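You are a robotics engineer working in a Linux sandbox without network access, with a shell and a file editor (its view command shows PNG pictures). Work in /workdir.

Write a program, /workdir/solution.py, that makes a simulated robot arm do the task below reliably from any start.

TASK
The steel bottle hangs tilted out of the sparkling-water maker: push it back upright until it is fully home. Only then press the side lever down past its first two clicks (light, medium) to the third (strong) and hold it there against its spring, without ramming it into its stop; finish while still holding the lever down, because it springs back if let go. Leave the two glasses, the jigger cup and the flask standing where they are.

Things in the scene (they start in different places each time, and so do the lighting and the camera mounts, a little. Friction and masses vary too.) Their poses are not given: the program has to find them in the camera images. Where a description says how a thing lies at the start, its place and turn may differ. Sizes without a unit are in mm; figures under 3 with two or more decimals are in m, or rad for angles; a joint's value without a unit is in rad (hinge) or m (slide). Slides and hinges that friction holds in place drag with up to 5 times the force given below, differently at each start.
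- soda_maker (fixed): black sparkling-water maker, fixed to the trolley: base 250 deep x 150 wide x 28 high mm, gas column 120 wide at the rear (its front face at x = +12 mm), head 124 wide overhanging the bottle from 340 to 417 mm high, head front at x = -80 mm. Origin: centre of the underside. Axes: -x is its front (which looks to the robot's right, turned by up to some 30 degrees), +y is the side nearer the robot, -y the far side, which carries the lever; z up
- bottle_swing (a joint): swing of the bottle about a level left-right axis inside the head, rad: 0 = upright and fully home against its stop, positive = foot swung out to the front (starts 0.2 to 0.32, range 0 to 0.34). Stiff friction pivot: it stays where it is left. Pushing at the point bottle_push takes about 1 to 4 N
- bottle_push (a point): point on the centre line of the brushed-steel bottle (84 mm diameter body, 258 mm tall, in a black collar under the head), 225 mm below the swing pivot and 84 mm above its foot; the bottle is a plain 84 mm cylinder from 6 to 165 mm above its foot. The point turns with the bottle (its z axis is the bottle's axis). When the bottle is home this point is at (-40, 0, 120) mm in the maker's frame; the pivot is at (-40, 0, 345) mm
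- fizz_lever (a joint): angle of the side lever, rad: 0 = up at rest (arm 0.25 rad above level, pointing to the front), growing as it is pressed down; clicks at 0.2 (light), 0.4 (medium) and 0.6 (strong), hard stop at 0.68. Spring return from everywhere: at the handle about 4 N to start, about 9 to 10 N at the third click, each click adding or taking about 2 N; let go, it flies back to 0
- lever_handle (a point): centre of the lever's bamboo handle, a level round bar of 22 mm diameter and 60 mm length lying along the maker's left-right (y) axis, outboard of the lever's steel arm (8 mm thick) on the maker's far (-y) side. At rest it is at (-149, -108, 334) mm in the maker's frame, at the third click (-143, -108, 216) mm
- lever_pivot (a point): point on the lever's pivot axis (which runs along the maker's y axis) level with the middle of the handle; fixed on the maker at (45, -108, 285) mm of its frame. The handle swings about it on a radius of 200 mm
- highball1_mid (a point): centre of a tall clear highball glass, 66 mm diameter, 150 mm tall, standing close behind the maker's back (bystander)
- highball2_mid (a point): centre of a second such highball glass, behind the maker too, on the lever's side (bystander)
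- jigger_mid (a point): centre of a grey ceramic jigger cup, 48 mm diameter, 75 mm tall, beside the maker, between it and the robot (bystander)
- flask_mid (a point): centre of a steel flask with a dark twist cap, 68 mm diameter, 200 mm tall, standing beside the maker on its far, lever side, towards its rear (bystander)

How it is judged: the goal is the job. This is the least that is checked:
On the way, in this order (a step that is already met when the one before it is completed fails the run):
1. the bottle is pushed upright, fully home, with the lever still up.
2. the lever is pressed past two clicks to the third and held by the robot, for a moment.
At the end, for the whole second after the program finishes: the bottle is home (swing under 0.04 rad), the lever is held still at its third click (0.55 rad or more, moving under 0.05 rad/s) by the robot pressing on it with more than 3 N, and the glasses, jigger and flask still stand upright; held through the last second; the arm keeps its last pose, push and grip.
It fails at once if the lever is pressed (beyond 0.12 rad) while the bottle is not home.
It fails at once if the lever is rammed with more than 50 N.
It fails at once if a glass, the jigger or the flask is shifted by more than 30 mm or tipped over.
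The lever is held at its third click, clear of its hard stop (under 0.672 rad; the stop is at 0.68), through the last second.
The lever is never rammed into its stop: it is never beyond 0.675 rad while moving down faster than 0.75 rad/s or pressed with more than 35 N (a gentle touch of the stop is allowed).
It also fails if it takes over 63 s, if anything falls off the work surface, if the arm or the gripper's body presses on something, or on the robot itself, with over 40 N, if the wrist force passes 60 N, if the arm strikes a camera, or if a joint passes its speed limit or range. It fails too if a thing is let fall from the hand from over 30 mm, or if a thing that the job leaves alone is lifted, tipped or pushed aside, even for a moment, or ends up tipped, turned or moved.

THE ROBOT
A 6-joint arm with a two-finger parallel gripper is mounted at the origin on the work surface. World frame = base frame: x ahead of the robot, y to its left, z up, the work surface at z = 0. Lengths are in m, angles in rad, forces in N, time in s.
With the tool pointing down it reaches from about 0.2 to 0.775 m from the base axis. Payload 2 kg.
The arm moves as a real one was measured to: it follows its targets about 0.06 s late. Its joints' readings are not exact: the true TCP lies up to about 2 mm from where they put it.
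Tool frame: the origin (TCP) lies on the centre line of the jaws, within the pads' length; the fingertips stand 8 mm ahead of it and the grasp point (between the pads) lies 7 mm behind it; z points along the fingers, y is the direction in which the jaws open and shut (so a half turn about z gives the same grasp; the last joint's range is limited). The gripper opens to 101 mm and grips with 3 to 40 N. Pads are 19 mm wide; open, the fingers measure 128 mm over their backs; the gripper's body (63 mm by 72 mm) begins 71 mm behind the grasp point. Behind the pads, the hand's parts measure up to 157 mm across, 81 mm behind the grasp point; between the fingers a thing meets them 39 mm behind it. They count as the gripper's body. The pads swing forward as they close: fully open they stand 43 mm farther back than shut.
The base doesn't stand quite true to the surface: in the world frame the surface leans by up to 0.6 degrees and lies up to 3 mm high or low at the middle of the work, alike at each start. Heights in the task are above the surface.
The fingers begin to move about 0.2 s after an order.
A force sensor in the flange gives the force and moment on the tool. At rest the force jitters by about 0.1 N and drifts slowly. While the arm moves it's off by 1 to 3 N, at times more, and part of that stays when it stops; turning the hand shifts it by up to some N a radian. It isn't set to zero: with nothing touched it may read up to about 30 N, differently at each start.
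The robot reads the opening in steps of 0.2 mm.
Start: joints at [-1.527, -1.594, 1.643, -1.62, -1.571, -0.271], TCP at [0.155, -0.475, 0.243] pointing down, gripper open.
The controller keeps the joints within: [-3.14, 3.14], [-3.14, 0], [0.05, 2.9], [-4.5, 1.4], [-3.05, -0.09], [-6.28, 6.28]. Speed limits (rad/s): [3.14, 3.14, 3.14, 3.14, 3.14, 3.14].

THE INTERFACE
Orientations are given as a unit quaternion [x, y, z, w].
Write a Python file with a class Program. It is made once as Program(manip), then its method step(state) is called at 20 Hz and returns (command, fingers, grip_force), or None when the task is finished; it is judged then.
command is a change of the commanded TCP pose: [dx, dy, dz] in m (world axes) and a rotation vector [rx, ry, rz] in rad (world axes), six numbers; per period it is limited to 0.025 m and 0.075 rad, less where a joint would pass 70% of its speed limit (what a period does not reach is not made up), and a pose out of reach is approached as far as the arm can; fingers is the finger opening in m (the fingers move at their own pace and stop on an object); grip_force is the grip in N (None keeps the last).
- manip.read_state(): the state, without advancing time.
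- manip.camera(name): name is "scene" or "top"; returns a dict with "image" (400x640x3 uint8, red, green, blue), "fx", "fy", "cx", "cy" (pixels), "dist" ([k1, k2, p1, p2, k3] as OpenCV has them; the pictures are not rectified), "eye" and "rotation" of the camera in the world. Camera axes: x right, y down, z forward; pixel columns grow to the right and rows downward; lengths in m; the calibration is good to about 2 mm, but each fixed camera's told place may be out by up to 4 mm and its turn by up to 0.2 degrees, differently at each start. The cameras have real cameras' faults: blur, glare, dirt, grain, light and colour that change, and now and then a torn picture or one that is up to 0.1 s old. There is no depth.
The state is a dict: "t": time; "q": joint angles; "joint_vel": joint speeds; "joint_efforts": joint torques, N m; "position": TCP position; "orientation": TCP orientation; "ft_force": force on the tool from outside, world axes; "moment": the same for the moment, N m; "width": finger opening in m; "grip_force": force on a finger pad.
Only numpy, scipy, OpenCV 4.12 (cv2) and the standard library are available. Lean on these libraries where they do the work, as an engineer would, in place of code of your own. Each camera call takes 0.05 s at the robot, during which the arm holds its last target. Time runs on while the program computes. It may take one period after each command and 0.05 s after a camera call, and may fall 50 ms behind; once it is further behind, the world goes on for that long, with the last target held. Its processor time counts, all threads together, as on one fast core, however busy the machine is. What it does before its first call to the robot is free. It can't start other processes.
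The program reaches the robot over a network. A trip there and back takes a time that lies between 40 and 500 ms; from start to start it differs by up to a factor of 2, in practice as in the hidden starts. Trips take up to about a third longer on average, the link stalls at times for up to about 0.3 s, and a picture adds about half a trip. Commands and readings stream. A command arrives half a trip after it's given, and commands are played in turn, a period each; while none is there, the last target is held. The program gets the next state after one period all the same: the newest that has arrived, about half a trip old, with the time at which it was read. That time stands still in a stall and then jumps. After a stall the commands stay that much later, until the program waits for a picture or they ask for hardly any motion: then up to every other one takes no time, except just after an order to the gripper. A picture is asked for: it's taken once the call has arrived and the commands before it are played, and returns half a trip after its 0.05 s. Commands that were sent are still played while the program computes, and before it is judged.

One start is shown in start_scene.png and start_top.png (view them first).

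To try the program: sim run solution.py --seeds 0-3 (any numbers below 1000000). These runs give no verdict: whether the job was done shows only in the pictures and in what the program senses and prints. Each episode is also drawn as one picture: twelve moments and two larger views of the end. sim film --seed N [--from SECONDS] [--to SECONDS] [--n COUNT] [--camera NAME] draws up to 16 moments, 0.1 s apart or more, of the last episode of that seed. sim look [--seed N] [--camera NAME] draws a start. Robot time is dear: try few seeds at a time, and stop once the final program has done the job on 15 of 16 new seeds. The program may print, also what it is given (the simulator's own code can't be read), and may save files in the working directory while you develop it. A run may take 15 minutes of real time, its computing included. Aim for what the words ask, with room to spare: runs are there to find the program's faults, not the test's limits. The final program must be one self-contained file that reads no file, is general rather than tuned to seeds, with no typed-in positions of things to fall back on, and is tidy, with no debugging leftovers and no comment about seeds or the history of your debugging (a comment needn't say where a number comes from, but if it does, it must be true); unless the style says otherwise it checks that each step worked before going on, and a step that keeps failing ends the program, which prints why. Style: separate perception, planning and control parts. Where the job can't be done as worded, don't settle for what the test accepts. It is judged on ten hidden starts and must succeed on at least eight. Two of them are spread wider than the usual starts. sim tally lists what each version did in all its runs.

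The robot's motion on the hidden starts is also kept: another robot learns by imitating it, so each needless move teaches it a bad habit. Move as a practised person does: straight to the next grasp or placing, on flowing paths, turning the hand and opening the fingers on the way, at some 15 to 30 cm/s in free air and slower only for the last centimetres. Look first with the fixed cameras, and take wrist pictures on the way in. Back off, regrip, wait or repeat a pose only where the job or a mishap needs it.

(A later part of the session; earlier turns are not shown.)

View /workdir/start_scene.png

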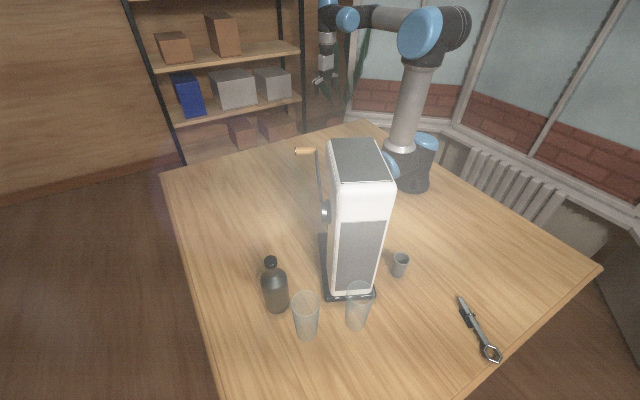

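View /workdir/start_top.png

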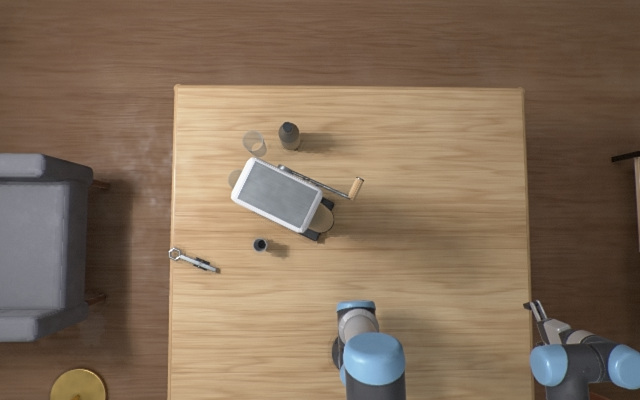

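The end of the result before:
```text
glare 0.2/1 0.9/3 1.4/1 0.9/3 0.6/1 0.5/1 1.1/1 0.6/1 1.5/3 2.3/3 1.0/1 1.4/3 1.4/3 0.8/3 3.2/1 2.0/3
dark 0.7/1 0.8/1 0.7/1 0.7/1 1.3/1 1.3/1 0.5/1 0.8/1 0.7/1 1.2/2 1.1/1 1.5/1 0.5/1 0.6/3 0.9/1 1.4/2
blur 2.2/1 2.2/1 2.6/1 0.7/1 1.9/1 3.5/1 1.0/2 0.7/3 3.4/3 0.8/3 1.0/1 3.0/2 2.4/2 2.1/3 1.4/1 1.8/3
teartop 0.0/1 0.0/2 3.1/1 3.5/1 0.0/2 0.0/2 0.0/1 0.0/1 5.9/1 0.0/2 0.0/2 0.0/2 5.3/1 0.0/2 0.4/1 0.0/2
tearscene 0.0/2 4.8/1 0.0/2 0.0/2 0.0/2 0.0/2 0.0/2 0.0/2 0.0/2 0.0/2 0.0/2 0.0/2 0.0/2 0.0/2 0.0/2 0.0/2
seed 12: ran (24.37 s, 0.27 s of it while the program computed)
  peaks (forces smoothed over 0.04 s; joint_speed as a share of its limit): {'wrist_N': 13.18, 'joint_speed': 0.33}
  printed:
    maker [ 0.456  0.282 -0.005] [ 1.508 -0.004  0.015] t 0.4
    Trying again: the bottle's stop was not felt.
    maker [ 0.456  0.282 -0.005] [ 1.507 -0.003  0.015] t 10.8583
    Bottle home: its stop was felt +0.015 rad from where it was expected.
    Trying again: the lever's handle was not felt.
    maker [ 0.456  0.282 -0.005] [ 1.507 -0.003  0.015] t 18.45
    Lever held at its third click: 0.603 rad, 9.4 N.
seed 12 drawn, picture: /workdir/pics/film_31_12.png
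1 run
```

```bash
cd /workdir; sed -n '/^def refine_pose/,$p' solution.py; sim run solution.py --seeds 1000-1007
```

```text
def refine_pose(top, scene, rough):
    """Fit the edge model to both views; returns the pose and a confidence (1 is enough).

    The cameras' told places are a little off, so each sees the maker shifted; half the
    difference between the two is fitted along with the pose.
    """
    above, aside = EdgeModel(top, rough), EdgeModel(scene, rough)
    by_scene = aside.snap(rough, (0.018, 0.018, 0.009, 0.06), (0.003, 0.003, 0.003, 0.02))
    by_top = above.snap(by_scene, (0.012, 0.012, 0, 0.02), (0.0015, 0.0015, 1, 0.01))
    values = np.concatenate([(by_scene + by_top) / 2, (by_scene - by_top)[:3] / 2])
    models = [EdgeModel(view, values[:6]) for view in (top, scene)]
    as_seen = [np.hstack([np.eye(6), sign * np.eye(6, 3)]) for sign in (-1, 1)]
    spread = np.array([np.inf, np.inf, 0.004, np.inf, 0.006, 0.006, 0.002, 0.002, 0.002])

    def misfit(change, matches):
        edges = [weight * (slopes @ seen @ change - found) / 0.5
                 for (found, weight, slopes), seen in zip(matches, as_seen)]
        return np.concatenate([*edges, (values + change) / spread])

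    for reach in (2.5, 2, 1.5, 1.5):
        matches = [model.match(seen @ values, reach) for model, seen in zip(models, as_seen)]
        values = values + least_squares(misfit, np.zeros(9), args=(matches,), loss="soft_l1",
                                        x_scale=0.002, ftol=1e-3).x
    matches = [model.match(seen @ values, 4) for model, seen in zip(models, as_seen)]
    shares = [np.mean((weight > 0) & (abs(found) <= 1)) for found, weight, _ in matches]
    # A torn picture shows as too much lean, or as cameras that disagree too much.
    strain = max(np.linalg.norm(values[4:6]) / 0.027, np.linalg.norm(values[6:8]) / 0.0045)
    return values[:6], min(shares[0] / 0.55, shares[1] / 0.8) / max(strain, 1.0)


def locate_maker(manip, looks=3):
    """The maker's frame. New pictures are taken only while the fit is doubtful."""
    best_pose, best_confidence = None, 0.0
    for _ in range(looks):
        top, scene = View(manip.camera("top")), View(manip.camera("scene"))
        for rough in rough_poses(top, scene)[:2]:
            pose, confidence = refine_pose(top, scene, rough)
            if confidence >= 1:
                return Frame(pose)
            if confidence > best_confidence:
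                best_pose, best_confidence = pose, confidence
    if best_confidence < 0.4:
        raise StepFailed(f"the maker was not found in the pictures (confidence {best_confidence:.2f})")
    return Frame(best_pose)


# ---------------------------------------------------------------------------- planning

PERIOD = 0.05
FREE_SPEED, PUSH_SPEED, PRESS_SPEED = 0.28, 0.08, 0.09  # m/s
SEATING_SPEED, TOUCH_SPEED = 0.006, 0.03  # where the bottle's stop and the handle are expected
ACCELERATION = 0.6
TURN_SPEED = 0.8  # rad/s, mean over a leg
BASE_CLEARANCE = 0.42  # the way to the bottle bows out towards this distance from the base
SEATING_SWINGS = (0.028, -0.055)  # the bottle's stop is felt for between these swings
TOUCH_ANGLES = (-0.10, 0.14)  # the handle is felt for between these lever angles
TIP_AHEAD, PAD_HALF_WIDTH, FINGER_THICKNESS = 0.008, 0.0095, 0.0135

# A stretch of path in the maker's frame, its top speed, and the hand's rotation at its end.
Leg = namedtuple("Leg", "points speed hand")


def hand_rotation(tilt, lean=0.0):
    """Jaws along the maker's y, fingers tilted towards its back and leaning to its far side."""
    return Rotation.from_euler("x", -lean) * Rotation.from_euler("y", np.pi - tilt)


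def push_hand(swing):
    """The hand turns with the bottle, tilted enough for its body to clear bottle and head."""
    return hand_rotation(np.radians(32) - swing)


# The flat of the fingertips is square to the handle's travel at the third click; the lean
# keeps the wrist within reach when the maker stands far out.
PRESS_HAND = hand_rotation(THIRD_CLICK - LEVER_REST_RISE, np.radians(27))
PRESS_EDGE = PRESS_HAND.apply([0, FINGER_THICKNESS, TIP_AHEAD])
PRESS_NORMAL = unit(np.cross(Y, PRESS_HAND.apply(X)))


def push_point(swing):
    """The TCP, in the maker's frame, with the fingertips on the bottle at this swing."""
    turn = Rotation.from_rotvec(np.multiply.outer(swing, Y))
    front_edge = push_hand(swing).apply([-PAD_HALF_WIDTH, 0, TIP_AHEAD])
    return BOTTLE_PIVOT + turn.apply([-BOTTLE_RADIUS, 0, -BOTTLE_PUSH_DEPTH]) - front_edge


def press_point(angle):
    """The TCP, in the maker's frame, with the fingertips on the handle at this lever angle.

    The handle rolls under the fingertips, passing their middle halfway down.
    """
    rolled = HANDLE_RADIUS * np.multiply.outer(angle - THIRD_CLICK / 2, PRESS_HAND.apply(X))
    return handle_centre(angle) + HANDLE_RADIUS * PRESS_NORMAL + rolled - PRESS_EDGE


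def swing_at(tcp):
    """The inverse of push_point."""
    swings = np.linspace(0.5, -0.2, 36)
    return np.interp(tcp[..., 0], push_point(swings)[:, 0], swings)


def angle_at(tcp):
    """The inverse of press_point."""
    angles = np.linspace(0.8, -0.3, 56)
    return np.interp(tcp[..., 2], press_point(angles)[:, 2], angles)


def curve(*controls):
    """Points on a smooth curve from the first control point to the last, drawn to the others."""
    degree = min(3, len(controls) - 1)
    knots = np.pad(np.linspace(0, 1, len(controls) - degree + 1), degree, mode="edge")
    return BSpline(knots, np.array(controls), degree)(np.linspace(0, 1, 120))


def trajectory(maker, rotation, legs):
    """World poses, one per period, that start at rotation and run through legs without a stop."""
    rotations = Rotation.concatenate([rotation] + [maker.rotation * leg.hand for leg in legs])
    turns = (rotations[1:] * rotations[:-1].inv()).magnitude()
    points = np.vstack([legs[0].points[:1]] + [leg.points[1:] for leg in legs])
    ends = np.cumsum([0] + [len(leg.points) - 1 for leg in legs])
    steps = np.diff(points, axis=0)
    gaps = np.linalg.norm(steps, axis=1)
    distance = np.append(0, np.cumsum(gaps))

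    tops = np.minimum([leg.speed for leg in legs],
                      TURN_SPEED * np.diff(distance[ends]) / (turns + 1e-9))
    bend = np.linalg.norm(np.diff(unit(steps), axis=0), axis=1) / gaps[1:]
    limit = np.minimum(np.repeat(tops, np.diff(ends))[1:], np.sqrt(2 * ACCELERATION / (bend + 1e-9)))
    limit = np.concatenate([[TOUCH_SPEED], limit, [0.0]])
    speed = np.sqrt((limit ** 2 + 2 * ACCELERATION * abs(distance[:, None] - distance)).min(axis=1))
    times = np.append(0, np.cumsum(2 * gaps / (speed[1:] + speed[:-1])))

    ticks = np.arange(PERIOD, times[-1] + PERIOD, PERIOD)
    positions = np.column_stack([np.interp(ticks, times, axis) for axis in points.T])
    share, leg_number = np.modf(np.interp(ticks, times[ends], np.arange(len(ends))))
    turn = Slerp(np.arange(len(ends)), rotations)
    return zip(maker.to_world(positions), turn(leg_number + (1 - np.cos(np.pi * share)) / 2))


def plan_push(maker, position, rotation):
    """Fly in front of the bottle, swing it in and creep on through where its stop should be."""
    clear = BOTTLE_MAX_SWING + 0.04
    arc = push_point(np.linspace(clear, SEATING_SWINGS[0], 120))
    # Creeping slightly upwards, the way the hand gives, keeps the fingers from wedging at the stop.
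    seat = push_point(np.linspace(*SEATING_SWINGS, 120))
    seat[:, 2] += 0.5 * (seat[:, 0] - seat[0, 0])
    lead_in = arc[0] + 0.07 * unit(arc[0] - arc[1])
    midway = (position + maker.to_world(lead_in)) / 2
    midway[:2] *= max(1.0, BASE_CLEARANCE / np.linalg.norm(midway[:2]))
    approach = curve(maker.to_local(position), maker.to_local(midway), lead_in, arc[0])
    return trajectory(maker, rotation, [
        Leg(approach, FREE_SPEED, push_hand(clear)),
        Leg(arc, PUSH_SPEED, push_hand(SEATING_SWINGS[0])),
        Leg(seat, SEATING_SPEED, push_hand(0.0))])


def plan_reach(maker, position, rotation):
    """Come down on the handle; from the bottle, first rise beside the lever and arch over it."""
    start = maker.to_local(position)
    touch = press_point(np.linspace(*TOUCH_ANGLES, 60))
    above = touch[0]
    rise = [start + [-0.05, 0, 0.04], above + [-0.01, 0.1, -0.05], above + [0, 0.075, 0.025]]
    arch = curve(start, *(rise if start[2] < above[2] else []),
                 above + 0.025 * unit(above - touch[1]), above)
    return trajectory(maker, rotation, [Leg(arch, FREE_SPEED, PRESS_HAND),
                                        Leg(touch, TOUCH_SPEED, PRESS_HAND)])


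def plan_press(maker, position, rotation, goal):
    """Follow the handle's arc from where the hand is to the goal angle, easing in at the end."""
    arc = press_point(np.linspace(angle_at(maker.to_local(position)), goal, 100))
    return trajectory(maker, rotation, [Leg(arc[:92], PRESS_SPEED, PRESS_HAND),
                                        Leg(arc[91:], TOUCH_SPEED, PRESS_HAND)])


def plan_withdrawal(maker, position, rotation, height):
    """Draw the hand straight back along its fingers, at least up to this height."""
    start, hand = maker.to_local(position), maker.rotation.inv() * rotation
    back = hand.apply(-Z)
    line = curve(start, start + back * max(height - start[2], 0.02) / back[2])
    return trajectory(maker, rotation, [Leg(line, FREE_SPEED / 2, hand)])


# ---------------------------------------------------------------------------- control

GRIP_FORCE = 25.0  # N
BLOCKED_FORCE = 35.0  # more than the bottle's friction or the lever's spring can give
SEATED_FORCE = 4.5  # rise over the bottle's friction that marks its stop
TOUCH_FORCE = 2.2
HOLD_FORCES = (4.0, 20.0)
SEATING_LEAD = 0.0020  # most the target may run ahead of the hand's last known place
ARM_STIFFNESS = 12000.0  # N/m
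TRIES = 2

Reading = namedtuple("Reading", "position force")


class Arm:
    """Keeps the commanded pose and the recent readings."""

    def __init__(self, state):
        self.position = np.array(state["position"])
        self.rotation = Rotation.from_quat(state["orientation"])
        self.time = -np.inf
        self.readings = deque(maxlen=60)

    def update(self, state):
        if state["t"] > self.time:
            self.time = state["t"]
            self.readings.append(Reading(state["position"], state["ft_force"]))

    def recent(self, maker, count):
        """The last count readings, in the maker's frame."""
        positions, forces = np.swapaxes(list(self.readings)[-count:], 0, 1)
        return Reading(maker.to_local(positions), forces @ maker.axes)

    def latest(self, maker):
        return Reading(*(values[0] for values in self.recent(maker, 1)))

    def steady_force(self, maker, count=5):
        return np.median(self.recent(maker, count).force, axis=0)

    def move_to(self, position, rotation):
        change = np.append(position - self.position, (rotation * self.rotation.inv()).as_rotvec())
        self.position, self.rotation = position, rotation
        return change

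    def hold(self):
        return np.zeros(6)


def seat_bottle(arm, maker):
    """Push the bottle in until the force rises over its friction where its stop should be."""
    poses = deque(plan_push(maker, arm.position, arm.rotation))
    zero, friction, waited = arm.steady_force(maker), 0.0, 0.0
    seating_from = push_point(SEATING_SWINGS[0])[0]
    while waited < 1.5:
        tcp, force = arm.latest(maker)
        swing, resisted = swing_at(tcp), [False]
        if swing < SEATING_SWINGS[0] + 0.015:
            resisted = (zero - arm.recent(maker, 4).force)[:, 0] > 1.3 * friction + SEATED_FORCE
            if all(resisted):
                print(f"Bottle home: its stop was felt {swing:+.3f} rad from where it was expected.")
                return
        elif np.linalg.norm(force - zero) > BLOCKED_FORCE:
            raise StepFailed("the hand was blocked before the bottle was home")
        elif swing > BOTTLE_MAX_SWING + 0.02:
            zero = arm.steady_force(maker, 9)
        else:
            friction = max((zero - arm.steady_force(maker))[0], 0.0)
        # Readings come late; limiting the lead limits the force with which the stop is met.
        lead = maker.to_local(arm.position)[0] - max(tcp[0], seating_from)
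        if poses and not resisted[-1] and lead < SEATING_LEAD + friction / ARM_STIFFNESS / 2:
            waited = 0.0
            yield arm.move_to(*poses.popleft())
        else:
            waited += PERIOD
            yield arm.hold()
    raise StepFailed("the bottle's stop was not felt")


def touch_handle(arm, maker):
    """Come down on the handle; returns the lever angle at first touch and the unloaded force."""
    zero = None
    for pose in plan_reach(maker, arm.position, arm.rotation):
        yield arm.move_to(*pose)
        tcp, force = arm.latest(maker)
        if zero is None or tcp[1] > LEVER_ARM_Y or angle_at(tcp) < TOUCH_ANGLES[0] / 2:
            zero = arm.steady_force(maker)
            if tcp[2] > LEVER_PIVOT[2] and np.linalg.norm(force - zero) > BLOCKED_FORCE / 2:
                raise StepFailed("the hand met something on its way to the lever")
        elif (arm.steady_force(maker) - zero) @ PRESS_NORMAL > TOUCH_FORCE:
            positions, forces = arm.recent(maker, 16)
            onset = np.convolve(forces @ PRESS_NORMAL, [1, 1, -1, -1], "valid").argmax() + 1
            return angle_at(positions[onset]), zero
    raise StepFailed("the lever's handle was not felt")


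def press_lever(arm, maker):
    """Press the lever to its third click, measured from the first touch, and see that it holds."""
    touched, zero = yield from touch_handle(arm, maker)
    # At rest the fingertips meet the handle's travel at a slant, which magnifies the error felt.
    error = np.clip(touched * np.cos(THIRD_CLICK), -0.035, 0.035)

    def angle():
        return angle_at(arm.latest(maker).position) - error

    def spring_force():
        upwards = np.cross(Y, unit(handle_centre(angle()) - LEVER_PIVOT))
        return (arm.steady_force(maker, 3) - zero) @ upwards

    for pose in plan_press(maker, arm.position, arm.rotation, THIRD_CLICK + 0.01 + error):
        yield arm.move_to(*pose)
        if spring_force() > BLOCKED_FORCE:
            raise StepFailed("the lever was blocked before its third click")
    for _ in range(round(1.0 / PERIOD)):
        yield arm.hold()
    report = f"{angle():.3f} rad, {spring_force():.1f} N"
    if abs(angle() - THIRD_CLICK) > 0.035 or not HOLD_FORCES[0] < spring_force() < HOLD_FORCES[1]:
        raise StepFailed(f"the lever is not held at its third click ({report})")
    print(f"Lever held at its third click: {report}.")


def job(manip, arm):
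    """Yield the job's commands. A failed step is tried again after backing off and a new look."""
    maker = locate_maker(manip)
    for step, clear_height in ((seat_bottle, 0.28), (press_lever, 0.42)):
        for tries_left in reversed(range(TRIES)):
            try:
                yield from step(arm, maker)
                break
            except StepFailed as failure:
                if not tries_left:
                    raise
                print(f"Trying again: {failure}.")
            for pose in plan_withdrawal(maker, arm.position, arm.rotation, clear_height):
                yield arm.move_to(*pose)
            maker = locate_maker(manip)


class Program:
    def __init__(self, manip):
        self.manip = manip
        self.arm = Arm(manip.read_state())
        self.commands = job(manip, self.arm)

    def step(self, state):
        self.arm.update(state)
        try:
            return next(self.commands), 0.0, GRIP_FORCE
        except StopIteration:
            return None
        except StepFailed as failure:
            print(f"Stopped: {failure}.")
            return None
seed 1000: ran (12.46 s, 0.1 s of it while the program computed)
  peaks (forces smoothed over 0.04 s; joint_speed as a share of its limit): {'wrist_N': 19.91, 'joint_speed': 0.4}
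  printed:
    Bottle home: its stop was felt -0.012 rad from where it was expected.
    Lever held at its third click: 0.608 rad, 9.0 N.
seed 1001: ran (13.1 s, 0.23 s of it while the program computed)
  peaks (forces smoothed over 0.04 s; joint_speed as a share of its limit): {'wrist_N': 17.7, 'joint_speed': 0.21}
  printed:
    Bottle home: its stop was felt -0.003 rad from where it was expected.
    Lever held at its third click: 0.603 rad, 8.8 N.
seed 1002: ran (12.41 s, 0.07 s of it while the program computed)
  peaks (forces smoothed over 0.04 s; joint_speed as a share of its limit): {'wrist_N': 18.91, 'joint_speed': 0.2}
  printed:
    Bottle home: its stop was felt -0.004 rad from where it was expected.
    Lever held at its third click: 0.605 rad, 8.7 N.
seed 1003: ran (12.01 s, 0.07 s of it while the program computed)
  peaks (forces smoothed over 0.04 s; joint_speed as a share of its limit): {'wrist_N': 19.52, 'joint_speed': 0.21}
  printed:
    Bottle home: its stop was felt -0.001 rad from where it was expected.
    Lever held at its third click: 0.606 rad, 9.4 N.
seed 1004: ran (12.3 s, 0.07 s of it while the program computed)
  peaks (forces smoothed over 0.04 s; joint_speed as a share of its limit): {'wrist_N': 16.69, 'joint_speed': 0.35}
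  printed:
    Bottle home: its stop was felt -0.012 rad from where it was expected.
    Lever held at its third click: 0.607 rad, 10.7 N.
seed 1005: ran (13.03 s, 0.06 s of it while the program computed)
  peaks (forces smoothed over 0.04 s; joint_speed as a share of its limit): {'wrist_N': 17.37, 'joint_speed': 0.23}
  printed:
    Bottle home: its stop was felt -0.025 rad from where it was expected.
    Lever held at its third click: 0.603 rad, 9.1 N.
seed 1006: ran (12.39 s, 0.06 s of it while the program computed)
  peaks (forces smoothed over 0.04 s; joint_speed as a share of its limit): {'wrist_N': 19.74, 'joint_speed': 0.34}
  printed:
    Bottle home: its stop was felt -0.004 rad from where it was expected.
    Lever held at its third click: 0.606 rad, 10.4 N.
seed 1007: ran (12.57 s, 0.07 s of it while the program computed)
  peaks (forces smoothed over 0.04 s; joint_speed as a share of its limit): {'wrist_N': 17.87, 'joint_speed': 0.24}
  printed:
    Bottle home: its stop was felt -0.007 rad from where it was expected.
    Lever held at its third click: 0.604 rad, 9.5 N.
seed 1000 drawn, picture: /workdir/pics/film_39_1000.png
seed 1001 drawn, picture: /workdir/pics/film_39_1001.png
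seed 1002 drawn, picture: /workdir/pics/film_39_1002.png
seed 1003 drawn, picture: /workdir/pics/film_39_1003.png
seed 1004 drawn, picture: /workdir/pics/film_39_1004.png
seed 1005 drawn, picture: /workdir/pics/film_39_1005.png
seed 1006 drawn, picture: /workdir/pics/film_39_1006.png
seed 1007 drawn, picture: /workdir/pics/film_39_1007.png
8 run
```

```bash
cd /workdir; python3 - <<'E'
def rep(a,b):
    global s
    assert s.count(a)==1,a
    s=s.replace(a,b)
s=open('solution.py').read()
rep("SEATING_LEAD = 0.0020  # most the target may run ahead of the hand's last known place\nARM_STIFFNESS = 12000.0  # N/m\n",
"SEATING_LEAD = 0.002  # m that the target may run ahead of the hand's last known place\nLIGHT_FRICTION, ARM_GIVE = 4.0, 0.00025  # over this friction (N), the lead grows by this (m/N)\n")
rep("        if poses and not resisted[-1] and lead < SEATING_LEAD + friction / ARM_STIFFNESS / 2:",
"        allowed = SEATING_LEAD + ARM_GIVE * max(friction - LIGHT_FRICTION, 0.0)\n        if poses and not resisted[-1] and lead < allowed:")
rep("(0.028, -0.055)","(0.028, -0.07)"); rep("        self.manip = manip\n","")
open('solution.py','w').write(s)
E
sim run solution.py --seeds 2000-2007 | grep -v -e printed -e drawn
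```

```text
seed 2000: ran (12.17 s, 0.06 s of it while the program computed)
  peaks (forces smoothed over 0.04 s; joint_speed as a share of its limit): {'wrist_N': 16.21, 'joint_speed': 0.32}
    Bottle home: its stop was felt -0.007 rad from where it was expected.
    Lever held at its third click: 0.605 rad, 9.3 N.
seed 2001: ran (12.88 s, 0.39 s of it while the program computed)
  peaks (forces smoothed over 0.04 s; joint_speed as a share of its limit): {'wrist_N': 18.95, 'joint_speed': 0.19}
    Bottle home: its stop was felt +0.007 rad from where it was expected.
    Lever held at its third click: 0.603 rad, 10.1 N.
seed 2002: ran (12.78 s, 0.07 s of it while the program computed)
  peaks (forces smoothed over 0.04 s; joint_speed as a share of its limit): {'wrist_N': 16.77, 'joint_speed': 0.32}
    Bottle home: its stop was felt -0.004 rad from where it was expected.
    Lever held at its third click: 0.608 rad, 10.2 N.
seed 2003: ran (12.61 s, 0.1 s of it while the program computed)
  peaks (forces smoothed over 0.04 s; joint_speed as a share of its limit): {'wrist_N': 19.58, 'joint_speed': 0.27}
    Bottle home: its stop was felt -0.004 rad from where it was expected.
    Lever held at its third click: 0.603 rad, 8.3 N.
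seed 2004: ran (12.62 s, 0.07 s of it while the program computed)
  peaks (forces smoothed over 0.04 s; joint_speed as a share of its limit): {'wrist_N': 15.34, 'joint_speed': 0.26}
    Bottle home: its stop was felt -0.007 rad from where it was expected.
    Lever held at its third click: 0.605 rad, 10.5 N.
seed 2005: ran (11.51 s, 0.08 s of it while the program computed)
  peaks (forces smoothed over 0.04 s; joint_speed as a share of its limit): {'wrist_N': 18.22, 'joint_speed': 0.23}
    Bottle home: its stop was felt +0.007 rad from where it was expected.
    Lever held at its third click: 0.603 rad, 8.9 N.
seed 2006: ran (13.03 s, 0.07 s of it while the program computed)
  peaks (forces smoothed over 0.04 s; joint_speed as a share of its limit): {'wrist_N': 18.86, 'joint_speed': 0.28}
    Bottle home: its stop was felt -0.011 rad from where it was expected.
    Lever held at its third click: 0.604 rad, 9.2 N.
seed 2007: ran (11.77 s, 0.08 s of it while the program computed)
  peaks (forces smoothed over 0.04 s; joint_speed as a share of its limit): {'wrist_N': 16.16, 'joint_speed': 0.31}
    Bottle home: its stop was felt -0.000 rad from where it was expected.
    Lever held at its third click: 0.608 rad, 8.5 N.
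8 run
```

```bash
cd /workdir; sim run solution.py --seeds 2008-2015 | grep -v -e printed -e drawn; sim tally; python3 - <<'E'
import cv2,glob,numpy as np
T=[]
for s in range(2000,2016):
    im=cv2.imread(glob.glob(f'pics/film_*_{s}.png')[0]); T.append(np.hstack([im[760:1040,150:390],im[760:1040,790:1040]]))
cv2.imwrite('ends.png',np.vstack([np.hstack(T[i:i+4]) for i in range(0,16,4)]))
E
```

View /workdir/ends.png

```text
seed 2008: ran (12.63 s, 0.07 s of it while the program computed)
  peaks (forces smoothed over 0.04 s; joint_speed as a share of its limit): {'wrist_N': 26.02, 'joint_speed': 0.43}
    Bottle home: its stop was felt -0.012 rad from where it was expected.
    Lever held at its third click: 0.604 rad, 9.5 N.
seed 2009: ran (12.71 s, 0.1 s of it while the program computed)
  peaks (forces smoothed over 0.04 s; joint_speed as a share of its limit): {'wrist_N': 16.91, 'joint_speed': 0.28}
    Bottle home: its stop was felt -0.003 rad from where it was expected.
    Lever held at its third click: 0.606 rad, 8.8 N.
seed 2010: ran (12.53 s, 0.07 s of it while the program computed)
  peaks (forces smoothed over 0.04 s; joint_speed as a share of its limit): {'wrist_N': 17.93, 'joint_speed': 0.31}
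    Bottle home: its stop was felt -0.008 rad from where it was expected.
    Lever held at its third click: 0.605 rad, 9.1 N.
seed 2011: ran (11.69 s, 0.07 s of it while the program computed)
  peaks (forces smoothed over 0.04 s; joint_speed as a share of its limit): {'wrist_N': 15.66, 'joint_speed': 0.32}
    Bottle home: its stop was felt -0.003 rad from where it was expected.
    Lever held at its third click: 0.605 rad, 8.1 N.
seed 2012: ran (12.42 s, 0.07 s of it while the program computed)
  peaks (forces smoothed over 0.04 s; joint_speed as a share of its limit): {'wrist_N': 16.17, 'joint_speed': 0.23}
    Bottle home: its stop was felt -0.005 rad from where it was expected.
    Lever held at its third click: 0.604 rad, 8.6 N.
seed 2013: ran (12.57 s, 0.07 s of it while the program computed)
  peaks (forces smoothed over 0.04 s; joint_speed as a share of its limit): {'wrist_N': 19.72, 'joint_speed': 0.27}
    Bottle home: its stop was felt -0.015 rad from where it was expected.
    Lever held at its third click: 0.605 rad, 9.2 N.
seed 2014: ran (13.53 s)
  peaks (forces smoothed over 0.04 s; joint_speed as a share of its limit): {'wrist_N': 15.57, 'joint_speed': 0.23}
    Bottle home: its stop was felt -0.019 rad from where it was expected.
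    Lever held at its third click: 0.606 rad, 9.4 N.
seed 2015: ran (12.36 s, 0.1 s of it while the program computed)
  peaks (forces smoothed over 0.04 s; joint_speed as a share of its limit): {'wrist_N': 16.57, 'joint_speed': 0.18}
    Bottle home: its stop was felt -0.013 rad from where it was expected.
    Lever held at its third click: 0.604 rad, 8.3 N.
8 run
version 1, cap.py: 16 runs, on seeds 0-15; peak wrist force 0 N, highest fall 0 mm, largest shift of a thing to be left alone 0 mm
version 2, dbg.py: 1 runs, on seeds 13; peak wrist force 32 N, highest fall 0 mm, largest shift of a thing to be left alone 0 mm
version 3, dbg.py: 3 runs, on seeds 0-2; peak wrist force 31 N, highest fall 0 mm, largest shift of a thing to be left alone 0 mm
version 4, dbg.py: 5 runs, on seeds 3-7; peak wrist force 44 N, highest fall 0 mm, largest shift of a thing to be left alone 0 mm
version 5, dbg.py: 5 runs, on seeds 7-11; peak wrist force 22 N, highest fall 0 mm, largest shift of a thing to be left alone 0 mm
version 6, fault.py: 1 runs, on seeds 12; peak wrist force 13 N, highest fall 0 mm, largest shift of a thing to be left alone 0 mm
version 7, solution.py: 8 runs, on seeds 1000-1007; peak wrist force 20 N, highest fall 0 mm, largest shift of a thing to be left alone 0 mm
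version 8, solution.py as it stands: 16 runs, on seeds 2000-2015; peak wrist force 26 N, highest fall 0 mm, largest shift of a thing to be left alone 0 mm
```

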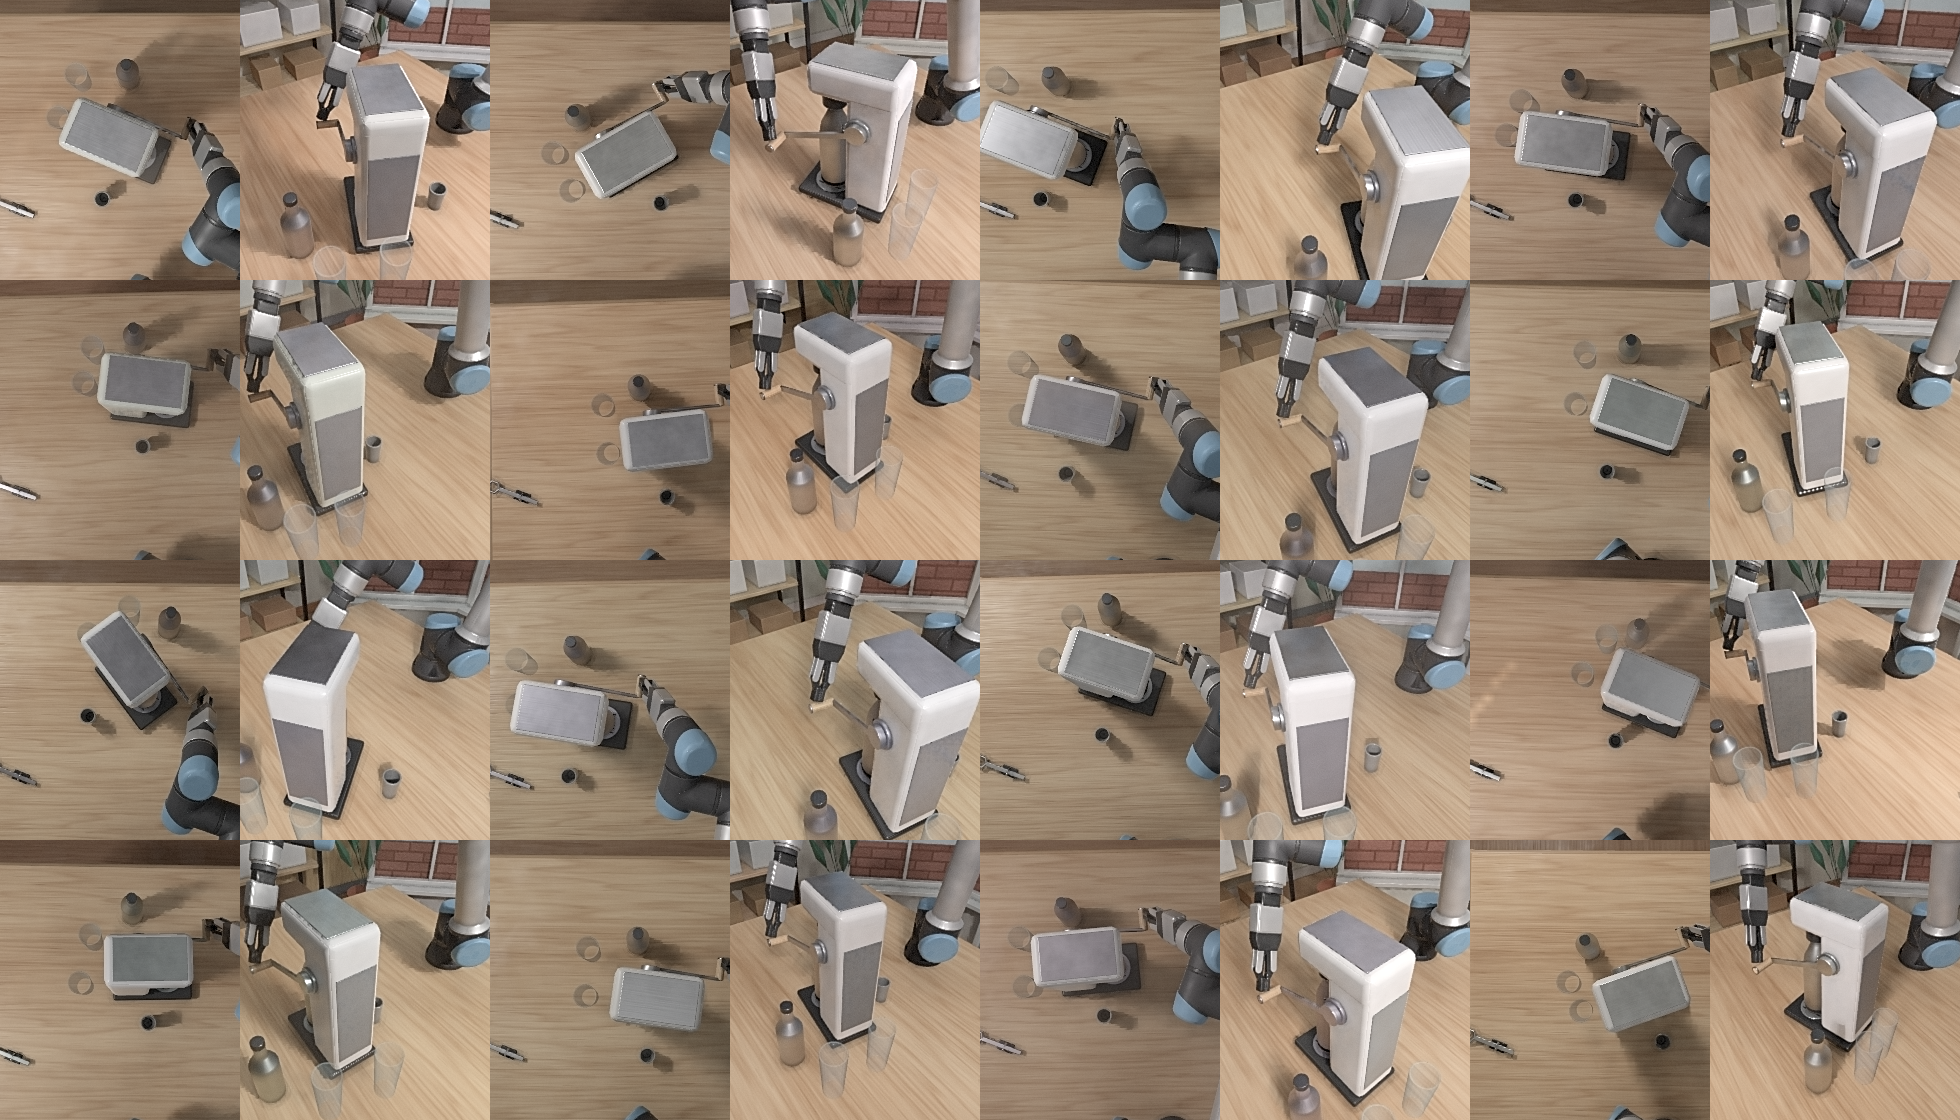

